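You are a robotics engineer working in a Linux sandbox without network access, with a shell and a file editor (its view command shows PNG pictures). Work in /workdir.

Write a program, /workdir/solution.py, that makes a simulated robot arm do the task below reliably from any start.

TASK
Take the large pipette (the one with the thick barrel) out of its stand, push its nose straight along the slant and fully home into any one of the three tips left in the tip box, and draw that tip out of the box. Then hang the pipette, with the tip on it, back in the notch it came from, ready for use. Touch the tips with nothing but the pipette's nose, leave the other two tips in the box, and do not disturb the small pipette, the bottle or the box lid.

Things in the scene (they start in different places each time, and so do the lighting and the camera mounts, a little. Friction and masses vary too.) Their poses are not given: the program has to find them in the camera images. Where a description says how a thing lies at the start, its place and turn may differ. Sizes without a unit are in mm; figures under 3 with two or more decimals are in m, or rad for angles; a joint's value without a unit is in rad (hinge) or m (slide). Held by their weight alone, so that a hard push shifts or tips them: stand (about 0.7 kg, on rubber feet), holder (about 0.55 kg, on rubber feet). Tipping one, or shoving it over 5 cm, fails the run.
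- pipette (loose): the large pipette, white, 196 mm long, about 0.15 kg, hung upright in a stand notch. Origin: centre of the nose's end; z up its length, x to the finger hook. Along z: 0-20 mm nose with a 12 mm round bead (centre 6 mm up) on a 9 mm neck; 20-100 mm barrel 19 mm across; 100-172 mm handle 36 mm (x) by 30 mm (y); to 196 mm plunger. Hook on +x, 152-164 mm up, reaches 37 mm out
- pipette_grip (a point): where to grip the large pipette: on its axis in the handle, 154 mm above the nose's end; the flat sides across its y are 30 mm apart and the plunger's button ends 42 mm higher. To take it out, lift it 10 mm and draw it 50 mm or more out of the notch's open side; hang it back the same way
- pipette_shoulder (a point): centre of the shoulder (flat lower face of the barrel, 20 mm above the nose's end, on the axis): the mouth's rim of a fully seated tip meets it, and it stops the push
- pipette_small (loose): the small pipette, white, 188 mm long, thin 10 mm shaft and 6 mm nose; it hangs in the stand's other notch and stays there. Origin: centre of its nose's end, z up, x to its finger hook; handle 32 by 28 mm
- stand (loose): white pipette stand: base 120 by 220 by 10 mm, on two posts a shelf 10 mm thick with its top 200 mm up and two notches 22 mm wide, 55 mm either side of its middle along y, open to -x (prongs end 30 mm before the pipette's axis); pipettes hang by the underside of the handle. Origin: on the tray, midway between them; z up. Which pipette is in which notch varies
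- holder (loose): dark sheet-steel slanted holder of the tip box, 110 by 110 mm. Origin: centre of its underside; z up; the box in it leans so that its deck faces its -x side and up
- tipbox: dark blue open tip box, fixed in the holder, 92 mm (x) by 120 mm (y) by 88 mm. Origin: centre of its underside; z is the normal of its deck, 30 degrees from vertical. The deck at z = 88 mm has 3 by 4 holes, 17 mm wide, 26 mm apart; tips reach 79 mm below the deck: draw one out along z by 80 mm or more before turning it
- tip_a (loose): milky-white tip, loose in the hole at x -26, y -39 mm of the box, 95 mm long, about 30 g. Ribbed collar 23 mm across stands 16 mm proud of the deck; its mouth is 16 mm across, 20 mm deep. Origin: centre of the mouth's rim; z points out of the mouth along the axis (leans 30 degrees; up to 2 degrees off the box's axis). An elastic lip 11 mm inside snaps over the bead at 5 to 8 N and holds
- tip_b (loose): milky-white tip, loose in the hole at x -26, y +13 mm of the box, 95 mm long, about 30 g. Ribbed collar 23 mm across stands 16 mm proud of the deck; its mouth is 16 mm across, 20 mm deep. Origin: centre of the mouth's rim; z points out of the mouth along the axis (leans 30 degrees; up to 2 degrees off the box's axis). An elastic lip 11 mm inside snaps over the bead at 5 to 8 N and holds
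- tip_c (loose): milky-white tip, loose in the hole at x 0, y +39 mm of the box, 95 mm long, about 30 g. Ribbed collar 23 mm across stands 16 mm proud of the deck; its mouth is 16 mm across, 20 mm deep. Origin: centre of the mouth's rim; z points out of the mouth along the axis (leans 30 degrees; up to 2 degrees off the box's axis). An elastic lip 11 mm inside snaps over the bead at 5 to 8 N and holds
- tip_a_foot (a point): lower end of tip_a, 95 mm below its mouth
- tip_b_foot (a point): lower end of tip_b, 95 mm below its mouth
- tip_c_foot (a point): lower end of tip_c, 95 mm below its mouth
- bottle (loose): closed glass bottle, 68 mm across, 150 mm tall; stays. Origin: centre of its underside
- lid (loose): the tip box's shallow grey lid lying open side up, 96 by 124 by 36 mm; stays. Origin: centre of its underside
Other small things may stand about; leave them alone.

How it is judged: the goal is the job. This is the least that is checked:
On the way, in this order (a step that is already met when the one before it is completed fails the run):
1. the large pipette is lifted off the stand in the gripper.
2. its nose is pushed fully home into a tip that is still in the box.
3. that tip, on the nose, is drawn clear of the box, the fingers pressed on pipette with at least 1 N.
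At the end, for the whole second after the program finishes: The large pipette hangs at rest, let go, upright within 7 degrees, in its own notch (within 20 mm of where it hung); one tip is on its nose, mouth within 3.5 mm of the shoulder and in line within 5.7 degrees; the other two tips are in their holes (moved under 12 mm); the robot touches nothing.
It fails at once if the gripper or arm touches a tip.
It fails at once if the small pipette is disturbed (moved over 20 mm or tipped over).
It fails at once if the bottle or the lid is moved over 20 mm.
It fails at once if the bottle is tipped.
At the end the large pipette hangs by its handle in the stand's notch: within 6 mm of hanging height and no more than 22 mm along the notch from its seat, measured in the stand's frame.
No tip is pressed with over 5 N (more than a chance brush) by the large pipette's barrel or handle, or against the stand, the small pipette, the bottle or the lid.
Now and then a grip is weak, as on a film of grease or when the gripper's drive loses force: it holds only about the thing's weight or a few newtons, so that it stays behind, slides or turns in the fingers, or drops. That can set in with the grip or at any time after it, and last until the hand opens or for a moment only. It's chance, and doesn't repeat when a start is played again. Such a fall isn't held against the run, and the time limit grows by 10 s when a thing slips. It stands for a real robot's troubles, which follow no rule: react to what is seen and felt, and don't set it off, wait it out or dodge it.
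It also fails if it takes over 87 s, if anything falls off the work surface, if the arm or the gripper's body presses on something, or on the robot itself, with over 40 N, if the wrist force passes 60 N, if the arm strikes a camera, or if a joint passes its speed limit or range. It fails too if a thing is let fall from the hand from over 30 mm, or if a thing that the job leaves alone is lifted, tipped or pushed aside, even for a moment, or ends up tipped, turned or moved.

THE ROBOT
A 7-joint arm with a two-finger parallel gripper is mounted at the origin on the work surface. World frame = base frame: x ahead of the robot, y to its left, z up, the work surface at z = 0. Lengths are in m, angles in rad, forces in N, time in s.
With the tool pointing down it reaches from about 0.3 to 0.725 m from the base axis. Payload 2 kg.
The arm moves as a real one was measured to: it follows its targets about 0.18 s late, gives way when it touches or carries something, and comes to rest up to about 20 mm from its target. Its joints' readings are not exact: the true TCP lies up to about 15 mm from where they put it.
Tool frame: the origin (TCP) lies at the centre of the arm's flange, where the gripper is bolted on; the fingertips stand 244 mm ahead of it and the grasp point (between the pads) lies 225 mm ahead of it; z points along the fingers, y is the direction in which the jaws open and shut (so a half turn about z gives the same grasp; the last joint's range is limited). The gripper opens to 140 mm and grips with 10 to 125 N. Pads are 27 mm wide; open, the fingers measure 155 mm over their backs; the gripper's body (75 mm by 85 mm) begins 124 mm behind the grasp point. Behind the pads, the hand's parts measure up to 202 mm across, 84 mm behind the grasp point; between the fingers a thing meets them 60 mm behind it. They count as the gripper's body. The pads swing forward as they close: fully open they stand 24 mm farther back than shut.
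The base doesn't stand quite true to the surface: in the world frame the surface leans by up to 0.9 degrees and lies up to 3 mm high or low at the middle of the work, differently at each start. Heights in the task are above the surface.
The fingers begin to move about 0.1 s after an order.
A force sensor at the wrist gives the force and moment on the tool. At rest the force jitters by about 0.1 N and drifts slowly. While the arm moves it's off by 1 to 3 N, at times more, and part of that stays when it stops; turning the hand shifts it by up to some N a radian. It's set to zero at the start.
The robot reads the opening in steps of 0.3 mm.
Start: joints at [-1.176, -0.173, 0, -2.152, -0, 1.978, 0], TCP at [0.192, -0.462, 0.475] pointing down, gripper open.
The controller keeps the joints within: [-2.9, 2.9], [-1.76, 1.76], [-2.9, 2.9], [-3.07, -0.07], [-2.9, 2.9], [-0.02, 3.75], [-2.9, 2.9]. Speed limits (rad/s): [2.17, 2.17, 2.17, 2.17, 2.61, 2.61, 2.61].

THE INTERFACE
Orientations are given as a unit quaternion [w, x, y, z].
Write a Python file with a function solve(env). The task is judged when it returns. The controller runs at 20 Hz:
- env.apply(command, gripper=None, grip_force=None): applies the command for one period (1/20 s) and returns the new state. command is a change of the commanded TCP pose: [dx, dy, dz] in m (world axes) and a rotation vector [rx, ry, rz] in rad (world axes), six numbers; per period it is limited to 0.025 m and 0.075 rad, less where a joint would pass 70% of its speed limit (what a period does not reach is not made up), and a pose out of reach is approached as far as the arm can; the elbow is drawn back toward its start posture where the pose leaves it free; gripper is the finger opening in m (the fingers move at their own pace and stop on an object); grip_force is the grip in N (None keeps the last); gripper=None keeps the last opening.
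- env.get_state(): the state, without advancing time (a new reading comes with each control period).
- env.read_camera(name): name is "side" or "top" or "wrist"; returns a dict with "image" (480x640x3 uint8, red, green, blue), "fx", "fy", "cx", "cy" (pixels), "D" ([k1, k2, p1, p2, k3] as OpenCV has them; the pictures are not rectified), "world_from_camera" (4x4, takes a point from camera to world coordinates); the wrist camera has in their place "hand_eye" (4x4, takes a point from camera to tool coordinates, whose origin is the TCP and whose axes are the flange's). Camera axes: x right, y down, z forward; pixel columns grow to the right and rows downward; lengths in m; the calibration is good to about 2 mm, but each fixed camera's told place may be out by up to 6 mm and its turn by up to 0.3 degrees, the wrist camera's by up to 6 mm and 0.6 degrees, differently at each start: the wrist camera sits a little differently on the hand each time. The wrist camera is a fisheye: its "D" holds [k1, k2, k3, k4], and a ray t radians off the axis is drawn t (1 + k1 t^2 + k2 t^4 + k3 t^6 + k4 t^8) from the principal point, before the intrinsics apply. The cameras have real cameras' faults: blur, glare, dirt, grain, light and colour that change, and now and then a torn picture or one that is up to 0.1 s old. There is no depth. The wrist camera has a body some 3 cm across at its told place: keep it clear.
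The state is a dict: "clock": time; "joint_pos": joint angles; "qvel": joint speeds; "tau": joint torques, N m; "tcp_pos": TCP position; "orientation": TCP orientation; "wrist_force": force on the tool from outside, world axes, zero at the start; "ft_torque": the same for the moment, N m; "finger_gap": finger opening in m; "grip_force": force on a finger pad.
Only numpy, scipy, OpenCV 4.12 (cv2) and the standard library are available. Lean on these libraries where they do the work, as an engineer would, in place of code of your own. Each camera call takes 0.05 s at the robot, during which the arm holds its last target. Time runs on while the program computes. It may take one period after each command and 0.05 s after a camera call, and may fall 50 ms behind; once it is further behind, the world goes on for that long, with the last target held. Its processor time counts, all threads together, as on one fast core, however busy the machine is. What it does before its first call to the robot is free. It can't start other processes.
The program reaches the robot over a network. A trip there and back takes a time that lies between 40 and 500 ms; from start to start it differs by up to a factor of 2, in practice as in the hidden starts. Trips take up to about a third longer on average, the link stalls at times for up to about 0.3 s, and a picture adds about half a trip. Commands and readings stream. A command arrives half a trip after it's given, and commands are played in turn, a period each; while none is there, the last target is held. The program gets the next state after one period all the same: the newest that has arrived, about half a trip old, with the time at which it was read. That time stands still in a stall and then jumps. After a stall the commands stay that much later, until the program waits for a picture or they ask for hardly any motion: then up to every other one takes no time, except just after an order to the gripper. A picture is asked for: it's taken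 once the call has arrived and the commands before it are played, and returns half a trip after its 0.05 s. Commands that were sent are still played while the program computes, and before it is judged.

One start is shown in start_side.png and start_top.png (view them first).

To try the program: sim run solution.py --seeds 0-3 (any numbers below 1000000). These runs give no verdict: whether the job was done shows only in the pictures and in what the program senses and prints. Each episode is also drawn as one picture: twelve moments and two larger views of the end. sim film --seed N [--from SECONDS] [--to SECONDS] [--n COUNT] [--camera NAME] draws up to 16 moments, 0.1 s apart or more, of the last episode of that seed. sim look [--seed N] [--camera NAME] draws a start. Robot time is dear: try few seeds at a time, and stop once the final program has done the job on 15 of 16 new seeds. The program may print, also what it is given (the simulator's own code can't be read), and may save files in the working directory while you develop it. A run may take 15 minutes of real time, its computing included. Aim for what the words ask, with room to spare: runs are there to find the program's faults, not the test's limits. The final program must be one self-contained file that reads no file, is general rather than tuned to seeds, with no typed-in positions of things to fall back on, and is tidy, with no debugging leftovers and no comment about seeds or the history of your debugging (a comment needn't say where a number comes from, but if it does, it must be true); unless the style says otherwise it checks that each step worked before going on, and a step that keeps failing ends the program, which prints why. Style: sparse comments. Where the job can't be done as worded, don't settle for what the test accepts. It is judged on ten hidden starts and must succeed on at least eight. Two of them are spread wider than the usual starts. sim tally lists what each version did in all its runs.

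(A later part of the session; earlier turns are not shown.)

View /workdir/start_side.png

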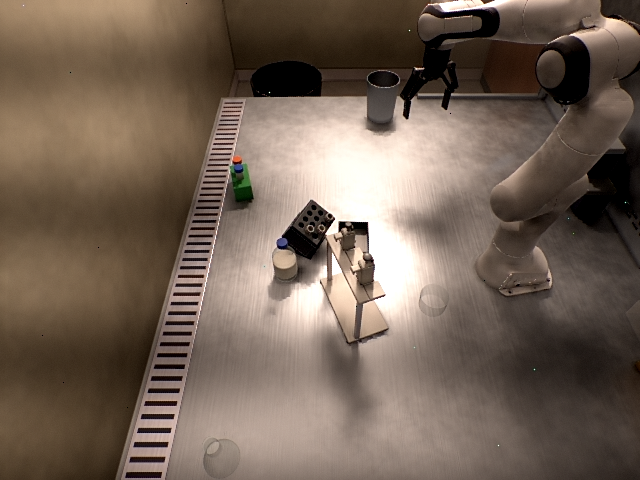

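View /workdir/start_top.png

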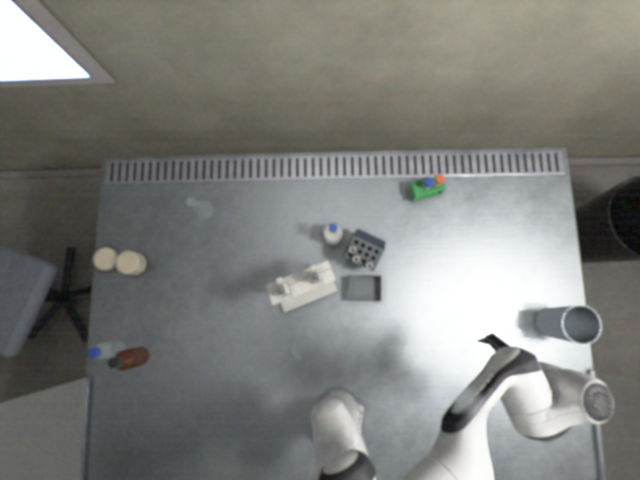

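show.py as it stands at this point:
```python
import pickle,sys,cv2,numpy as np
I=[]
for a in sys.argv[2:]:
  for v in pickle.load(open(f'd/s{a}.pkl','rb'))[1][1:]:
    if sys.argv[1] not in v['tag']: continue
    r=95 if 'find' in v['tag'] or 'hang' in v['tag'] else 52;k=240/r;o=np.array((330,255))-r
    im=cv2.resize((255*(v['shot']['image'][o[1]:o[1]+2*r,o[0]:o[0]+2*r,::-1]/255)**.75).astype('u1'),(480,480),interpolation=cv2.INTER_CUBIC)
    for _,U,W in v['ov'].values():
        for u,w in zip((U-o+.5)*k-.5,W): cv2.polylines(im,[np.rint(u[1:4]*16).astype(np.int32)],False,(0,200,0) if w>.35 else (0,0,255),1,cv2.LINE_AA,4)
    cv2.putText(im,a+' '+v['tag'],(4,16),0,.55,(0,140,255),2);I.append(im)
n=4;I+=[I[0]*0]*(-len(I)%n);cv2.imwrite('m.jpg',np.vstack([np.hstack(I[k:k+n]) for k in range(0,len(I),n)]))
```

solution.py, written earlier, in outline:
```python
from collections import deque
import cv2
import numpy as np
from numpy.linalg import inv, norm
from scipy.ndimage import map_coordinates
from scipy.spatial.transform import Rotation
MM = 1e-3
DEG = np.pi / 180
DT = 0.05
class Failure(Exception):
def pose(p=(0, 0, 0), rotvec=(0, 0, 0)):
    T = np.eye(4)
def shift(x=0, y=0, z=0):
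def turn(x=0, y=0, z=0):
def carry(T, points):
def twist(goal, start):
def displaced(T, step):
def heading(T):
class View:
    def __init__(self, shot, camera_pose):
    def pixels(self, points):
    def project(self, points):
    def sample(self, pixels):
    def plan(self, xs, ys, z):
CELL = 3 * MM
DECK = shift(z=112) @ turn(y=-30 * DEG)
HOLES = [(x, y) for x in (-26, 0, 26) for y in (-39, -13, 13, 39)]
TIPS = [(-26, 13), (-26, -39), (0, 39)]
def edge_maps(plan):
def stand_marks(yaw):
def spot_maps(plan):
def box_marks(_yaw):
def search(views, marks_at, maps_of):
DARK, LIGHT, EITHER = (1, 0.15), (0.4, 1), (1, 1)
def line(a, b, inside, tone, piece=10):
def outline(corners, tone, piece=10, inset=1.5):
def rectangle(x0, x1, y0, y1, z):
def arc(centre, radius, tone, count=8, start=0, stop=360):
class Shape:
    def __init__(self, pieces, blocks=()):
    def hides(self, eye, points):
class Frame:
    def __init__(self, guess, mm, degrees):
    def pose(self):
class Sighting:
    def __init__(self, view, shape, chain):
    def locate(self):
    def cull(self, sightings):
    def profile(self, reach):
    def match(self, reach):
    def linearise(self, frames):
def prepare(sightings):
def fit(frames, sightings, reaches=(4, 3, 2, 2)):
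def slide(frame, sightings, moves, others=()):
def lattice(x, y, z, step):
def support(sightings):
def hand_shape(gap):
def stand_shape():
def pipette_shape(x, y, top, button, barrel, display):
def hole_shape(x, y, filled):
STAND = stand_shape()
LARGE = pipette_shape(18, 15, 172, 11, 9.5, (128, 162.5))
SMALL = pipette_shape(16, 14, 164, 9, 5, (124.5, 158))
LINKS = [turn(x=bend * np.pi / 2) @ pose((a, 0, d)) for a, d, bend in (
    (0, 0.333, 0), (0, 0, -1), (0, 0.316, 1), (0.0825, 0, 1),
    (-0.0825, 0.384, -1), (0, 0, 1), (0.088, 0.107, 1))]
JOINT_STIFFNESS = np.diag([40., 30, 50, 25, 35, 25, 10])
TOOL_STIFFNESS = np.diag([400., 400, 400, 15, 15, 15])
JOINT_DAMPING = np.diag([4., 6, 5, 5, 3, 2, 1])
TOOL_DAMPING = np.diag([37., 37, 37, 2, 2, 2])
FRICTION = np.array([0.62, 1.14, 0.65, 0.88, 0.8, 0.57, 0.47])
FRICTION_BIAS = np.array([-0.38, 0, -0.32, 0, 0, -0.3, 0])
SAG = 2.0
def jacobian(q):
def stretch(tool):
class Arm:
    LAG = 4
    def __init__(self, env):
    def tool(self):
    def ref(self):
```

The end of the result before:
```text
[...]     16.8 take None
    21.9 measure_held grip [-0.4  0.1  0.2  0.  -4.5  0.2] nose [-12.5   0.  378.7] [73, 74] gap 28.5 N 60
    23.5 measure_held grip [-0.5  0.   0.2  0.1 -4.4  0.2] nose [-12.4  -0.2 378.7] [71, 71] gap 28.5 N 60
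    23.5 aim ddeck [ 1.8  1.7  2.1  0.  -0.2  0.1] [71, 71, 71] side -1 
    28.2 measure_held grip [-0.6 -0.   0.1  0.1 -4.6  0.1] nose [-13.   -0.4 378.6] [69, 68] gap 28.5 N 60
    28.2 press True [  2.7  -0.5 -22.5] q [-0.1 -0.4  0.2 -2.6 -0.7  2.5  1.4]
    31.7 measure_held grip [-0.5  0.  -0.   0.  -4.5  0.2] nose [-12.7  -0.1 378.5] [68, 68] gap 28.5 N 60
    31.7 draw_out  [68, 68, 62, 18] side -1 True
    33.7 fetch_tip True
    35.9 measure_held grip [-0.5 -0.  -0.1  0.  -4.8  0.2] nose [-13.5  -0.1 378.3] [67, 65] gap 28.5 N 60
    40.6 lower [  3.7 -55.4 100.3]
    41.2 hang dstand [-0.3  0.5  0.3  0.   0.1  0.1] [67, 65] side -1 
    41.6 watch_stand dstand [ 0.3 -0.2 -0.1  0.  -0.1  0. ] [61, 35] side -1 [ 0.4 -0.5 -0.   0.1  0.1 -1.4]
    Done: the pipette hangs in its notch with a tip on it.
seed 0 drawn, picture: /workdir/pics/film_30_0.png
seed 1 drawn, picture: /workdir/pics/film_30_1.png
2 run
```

```bash
cd /workdir; python3 show.py '' 0; cat > tr.py <<'E'
import pickle,sys
from solution import *
np.set_printoptions(precision=1,suppress=True,linewidth=200)
L,V=pickle.load(open(f'd/s{sys.argv[1]}.pkl','rb'));t0,t1=float(sys.argv[3]),float(sys.argv[4])
p=next((v for v in V if float(v['tag'].split()[-1])>t1),V[-1])['pre'];F=p['deck']@shift(-26,13,16) if sys.argv[2]=='m' else p['stand']@seat(p['side'])
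for r,c,T,s,tr,tag in [l for l in L if t0<=l[3]['clock']<=t1][::int(sys.argv[5])]:
    print('%.2f'%s['clock'],tag,(inv(F)@r@p['held'])[:3,3]*1e3,(inv(F)@T@p['held'])[:3,3]*1e3,twist(inv(F)@T@p['held'],np.eye(4))[3:]/DEG,'F',s['wrist_force']@F[:3,:3],round(s['finger_gap']*1e3,1),round(s['grip_force']))
E
python3 tr.py 0 m 24 30 3; python3 tr.py 0 s 13.4 17 4;python3 tr.py 0 s 36 41.5 4
```

View /workdir/m.jpg

View /workdir/pics/film_30_1.png

```text
24.06 press [ 0.4 -1.4 10.6] [ 1.2 -1.5 11.3] [ 0.   0.  -0.3] F [-1.8 -0.2 -1.6] 28.2 60
24.06 press [ 0.4 -1.4  9.8] [ 1.2 -1.5 11.3] [ 0.   0.  -0.3] F [-1.8 -0.2 -1.6] 28.2 60
24.38 press [ 0.4 -1.3  8.1] [ 1.3 -1.7 11.4] [-0.   0.  -0.3] F [-1.6 -0.4 -1.5] 28.2 60
24.52 press [ 0.4 -1.1  5.8] [ 1.2 -1.7 11.3] [-0.   0.1 -0.1] F [-1.5 -0.5 -1.1] 28.2 60
24.68 press [ 0.4 -0.9  2.9] [ 0.9 -1.  10.3] [0.1 0.1 0. ] F [-1.7 -0.1 -0.8] 28.2 60
24.84 press [ 0.3 -0.6 -0.2] [ 1.  -0.6  7.7] [ 0.1 -0.   0.5] F [-1.2 -0.2 -1.8] 28.2 60
24.98 press [ 0.3 -0.4 -3.3] [0.8 1.4 4.6] [ 0.4 -0.   0.3] F [-1.7 -0.7 -1.1] 28.2 60
25.13 press [ 0.3 -0.2 -6. ] [0.5 1.3 1.4] [ 0.4 -0.   0.3] F [-1.5 -0.4 -1.3] 28.2 60
25.29 press [ 0.2 -0.  -8.1] [ 0.4  0.7 -2. ] [ 0.3 -0.1 -0. ] F [-1.3 -0.4 -1.1] 28.2 60
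25.43 press [ 0.2  0.1 -9.5] [ 0.9 -0.  -4.7] [ 0.1 -0.1 -0. ] F [-1.6 -0.2 -1.5] 28.2 60
25.58 press [  0.2   0.1 -10. ] [ 1.  -2.3 -7.4] [-0.3 -0.2  0.1] F [-0.8 -0.2 -1.8] 28.2 60
25.73 press [  0.2   0.1 -10. ] [ 1.2 -2.3 -9.3] [-0.3 -0.2  0.1] F [-1.4  0.2 -0.5] 28.2 60
25.89 press [  0.2   0.1 -10.8] [  1.5  -2.1 -10.1] [-0.3 -0.3 -0. ] F [-1.4  0.4 -0.1] 28.2 60
26.03 press [  0.2   0.1 -12. ] [  1.5  -2.  -10.1] [-0.3 -0.3 -0. ] F [-1.3  0.  -0.2] 28.2 60
26.18 press [  0.2   0.1 -13.2] [  1.5  -1.7 -10.1] [-0.2 -0.3 -0.1] F [-1.5 -0.1 -0.9] 28.2 60
26.33 press [  0.2   0.1 -14.4] [  1.8  -1.3 -11.1] [-0.1 -0.3 -0.3] F [-1.3  0.3  1.5] 28.2 60
26.48 press [  0.2   0.1 -15.6] [  2.4  -0.6 -12.2] [-0.  -0.4 -0.6] F [-0.8  1.1  1.6] 28.2 60
26.63 press [  0.2   0.1 -16.8] [  2.8  -0.1 -13.6] [ 0.  -0.4 -0.6] F [-1.6  1.3  3.5] 28.2 60
26.78 press [  0.2   0.1 -18. ] [  2.2  -0.2 -15.5] [ 0.  -0.3 -0.6] F [-0.8  0.2  0.9] 28.2 60
26.92 press [  0.2   0.1 -19.2] [  1.3   0.1 -19.1] [ 0.  -0.3 -0.6] F [-0.6  1.7  3.5] 28.2 60
26.92 press [  0.2   0.1 -20. ] [  1.3   0.1 -19.1] [ 0.  -0.3 -0.6] F [-0.6  1.7  3.5] 28.2 60
27.23 press [  0.2   0.1 -20. ] [  2.9   0.5 -19.3] [ 0.  -0.5 -0.5] F [-2.   0.6  9.3] 28.2 61
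27.39 press [  0.2   0.1 -20. ] [  2.8   0.6 -19.4] [ 0.1 -0.5 -0.5] F [-2.   0.2 11.3] 28.2 61
27.54 press [  0.2   0.1 -20. ] [  2.9   0.7 -19.4] [ 0.1 -0.5 -0.5] F [-1.7 -0.4 10.6] 28.2 61
27.68 press [  2.9   0.7 -19.4] [  2.9   0.7 -19.4] [ 0.  -0.4 -0.5] F [-1.8 -0.4 10.2] 28.2 61
27.83 measure_held [  2.9   0.7 -19.4] [  2.9   0.7 -19.4] [ 0.  -0.4 -0.5] F [-2.  -0.3 10.2] 28.2 61
28.36 draw_out [  2.9   0.7 -18.1] [  3.3   0.7 -19.1] [-0.  -0.5 -0.6] F [-1.9 -0.1  1.9] 28.2 60
28.42 draw_out [  3.    0.7 -14.4] [  3.4   0.7 -19. ] [ 0.  -0.5 -0.6] F [-2.  -0.4  0.2] 28.2 60
28.42 draw_out [ 3.   0.7 -9.1] [  3.4   0.7 -19. ] [ 0.  -0.5 -0.6] F [-2.  -0.4  0.2] 28.2 60
28.82 draw_out [ 3.1  0.7 -3.4] [  3.    0.3 -16.6] [-0.2 -0.4  0.1] F [-1.4  0.3 -2. ] 28.2 60
28.96 draw_out [3.2 0.7 1.4] [  3.    0.8 -14.7] [-0.1 -0.4 -0. ] F [-1.1  0.2 -1.6] 28.2 60
29.12 draw_out [3.2 0.7 4.4] [ 3.2  0.5 -9.1] [-0.  -0.3 -0.1] F [-0.6 -0.1 -1.8] 28.2 60
29.26 draw_out [3.2 0.6 5.3] [ 3.3  0.1 -3. ] [-0.  -0.2 -0.2] F [-1.6 -0.6 -1.2] 28.2 60
29.40 draw_out [3.2 0.6 9.9] [ 3.3 -0.6  1.9] [-0.2 -0.1 -0.1] F [-1.7  0.1 -1. ] 28.2 60
29.56 draw_out [ 3.2  0.6 19.5] [ 3.1 -1.1  4.4] [-0.5 -0.1 -0.1] F [-1.6  0.7 -1.8] 28.2 60
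29.72 draw_out [ 3.2  0.6 33.3] [ 2.8 -0.4  5. ] [-0.4 -0.   0. ] F [-1.5 -0.1 -2.6] 28.2 60
29.86 draw_out [ 3.2  0.6 50. ] [ 2.7 -0.1  9.6] [-0.3  0.1  0.1] F [-1.3  0.3 -2.5] 28.2 60
13.66 take [ 0.   1.  -0.7] [ 0.9  0.6 -0.4] [0.  0.2 4.9] F [-0.6 -0.5  0. ] 80.1 0
13.86 take [ 0.   1.  -0.7] [ 0.9  0.7 -0.4] [0.  0.2 4.9] F [-0.7 -0.5 -0.2] 61.9 0
14.06 take [ 0.   1.  -0.7] [1.3 1.1 0.5] [0.1 0.1 4.9] F [-0.2  0.7 -1.3] 28.2 60
14.26 take [ 0.   1.  -0.7] [1.1 0.8 0. ] [0.  0.1 4.9] F [-0.6 -0.4 -1.6] 28.2 60
14.46 take [0.6 1.  2.2] [1.1 0.8 0. ] [0.  0.1 4.9] F [-0.5 -0.4 -1.6] 28.2 60
14.66 take [-0.3  1.3  6.8] [0.6 0.7 1.8] [0.  0.1 5. ] F [-0.8 -0.6 -1.9] 28.2 60
14.86 take [-1.   1.5  9.9] [-0.3  1.1  7.5] [0.1 0.1 5. ] F [-0.8 -0.8 -2. ] 28.2 60
15.07 take [-1.   1.5 10. ] [-0.8  1.5 11.6] [0.2 0.  5. ] F [-0.8 -0.4 -0.9] 28.2 60
15.26 take [-1.   1.5 10. ] [-0.8  1.3 11. ] [0.2 0.1 5. ] F [-0.7 -0.5 -1.6] 28.2 60
15.62 take [-1.2  1.5 10. ] [-0.9  0.9 10.3] [0.1 0.1 5. ] F [-0.4 -0.5 -1.7] 28.2 60
15.81 take [-5.9  1.5 10. ] [-1.   1.  10.2] [0.1 0.1 5. ] F [-0.2 -0.5 -1.6] 28.2 60
16.02 take [-15.8   1.5  10. ] [-6.8  2.6  9.8] [0.1 0.1 5. ] F [-0.4 -0.7 -1.6] 28.2 60
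16.22 take [-28.7   1.5  10. ] [-18.3   2.6  10. ] [0.1 0.2 5. ] F [-0.2 -0.5 -1.8] 28.2 60
16.40 take [-41.5   1.5  10. ] [-30.5   1.7  10.7] [0.2 0.2 4.9] F [-1.  -1.4 -1.1] 28.2 60
16.62 take [-51.4   1.5  10. ] [-44.3   0.9  11.1] [0.2 0.2 4.8] F [-0.8 -0.7 -2. ] 28.2 60
16.82 take [-56.1   1.4  10. ] [-53.4   0.9  11. ] [0.2 0.2 4.8] F [-0.7 -0.  -1.3] 28.2 60
36.03 hang [-54.1  -0.8   9.7] [-54.9  -1.1  10.2] [-0.  -0.   0.4] F [-0.7 -0.4 -1.5] 28.2 60
36.38 hang [-53.9  -0.8   9.7] [-55.1  -1.2   9.9] [0.  0.1 0.4] F [-0.7 -0.3 -2.2] 28.2 60
36.58 hang [-50.5  -0.5   9.5] [-54.9  -1.3   9.7] [-0.   0.1  0.3] F [-0.7 -0.1 -1.6] 28.2 60
36.78 hang [-45.9  -0.1   9.1] [-51.   -1.6   9.3] [-0.1  0.1  0.2] F [-0.9 -0.1 -1.8] 28.2 60
36.99 hang [-44.5   0.    9. ] [-45.3  -0.7   8.4] [-0.1  0.1 -0. ] F [ 0.1 -0.1 -1.7] 28.2 60
37.18 hang [-44.5   0.    9. ] [-44.3  -0.3   8. ] [-0.1  0.1 -0.1] F [-0.9 -1.  -2.1] 28.2 60
37.39 hang [-44.5   0.    9. ] [-44.9   0.8   8.7] [0.  0.1 0.1] F [-0.4 -0.5 -1.8] 28.2 60
37.58 hang [-44.5   0.    9. ] [-44.3   0.3   8.9] [-0.  -0.   0.1] F [-0.4 -0.4 -2. ] 28.2 60
37.78 hang [-43.3   0.    9. ] [-44.3   0.3   9. ] [-0.  -0.   0.1] F [-0.4 -0.4 -1.7] 28.2 60
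37.98 hang [-40.    0.    8.9] [-43.5   0.1   9. ] [ 0.  -0.   0.1] F [-0.4 -0.2 -1.9] 28.2 60
38.18 hang [-34.8   0.    8.8] [-39.6   0.    8.9] [ 0.  -0.1 -0. ] F [-0.8 -0.5 -1.1] 28.2 60
38.38 hang [-28.3   0.    8.6] [-33.6   0.1   8.7] [ 0.  -0.1 -0.1] F [-0.5 -0.7 -1.1] 28.2 60
38.58 hang [-21.2   0.    8.5] [-26.6   0.1   8.3] [ 0.  -0.  -0.1] F [-1.  -0.3 -2.1] 28.2 60
38.78 hang [-14.4   0.    8.3] [-19.1   0.    8.1] [ 0.  -0.  -0.1] F [ 0.1  0.1 -1.7] 28.2 60
38.98 hang [-8.4  0.   8.2] [-12.1   0.    7.8] [ 0.   0.  -0.1] F [-0.5  0.5 -1.8] 28.2 60
39.18 hang [-4.1  0.   8.1] [-6.6  0.4  7.7] [ 0.   0.  -0.1] F [-1.4 -0.2 -1.8] 28.2 60
39.38 hang [-1.8 -0.   8. ] [-2.7  0.3  7.6] [ 0.1  0.  -0.1] F [-0.6 -0.1 -1.6] 28.2 60
39.58 hang [-1.5 -0.   8. ] [-1.2  0.5  7.6] [ 0.1  0.  -0.1] F [-0.7 -0.2 -1.8] 28.2 60
39.78 lower [-1.5  0.   7.5] [-1.5  0.9  7.9] [ 0.1  0.  -0. ] F [-0.7 -0.4 -1.7] 28.2 60
39.99 lower [-1.5  0.   5.3] [-1.8  1.   7.7] [ 0.1  0.  -0. ] F [-0.5  0.1 -1.8] 28.2 60
40.19 lower [-1.5 -0.   2.4] [-1.9  0.5  5.6] [ 0.  0. -0.] F [-0.3 -0.1 -1.6] 28.2 60
40.38 lower [-1.5 -0.  -0.1] [-2.   0.2  2.3] [ 0.   0.  -0.1] F [-0.8 -0.2 -1.7] 28.2 60
40.58 lower [-1.5 -0.  -1. ] [-1.8  0.4  0.2] [ 0.   0.  -0.1] F [-1.  -0.7  0.4] 28.2 60
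40.78 lower [-1.5 -0.  -1. ] [-1.7  0.6  0.2] [ 0.1  0.  -0.1] F [-0.8 -0.2 -0.4] 28.2 60
40.99 hang [-1.5 -0.  -1. ] [-1.7  0.6  0.2] [ 0.1  0.  -0.1] F [-0.9 -0.2 -0.5] 28.2 60
41.19 hang [-1.5 -0.  -1. ] [-1.6  0.4  0.2] [ 0.1  0.  -0.1] F [-0.5 -0.1 -0.1] 69.2 0
41.38 hang [-1.5 -0.  -1. ] [-1.5  0.4  0.2] [ 0.1  0.  -0.1] F [-0.3 -0.1 -0.2] 80.1 0
```

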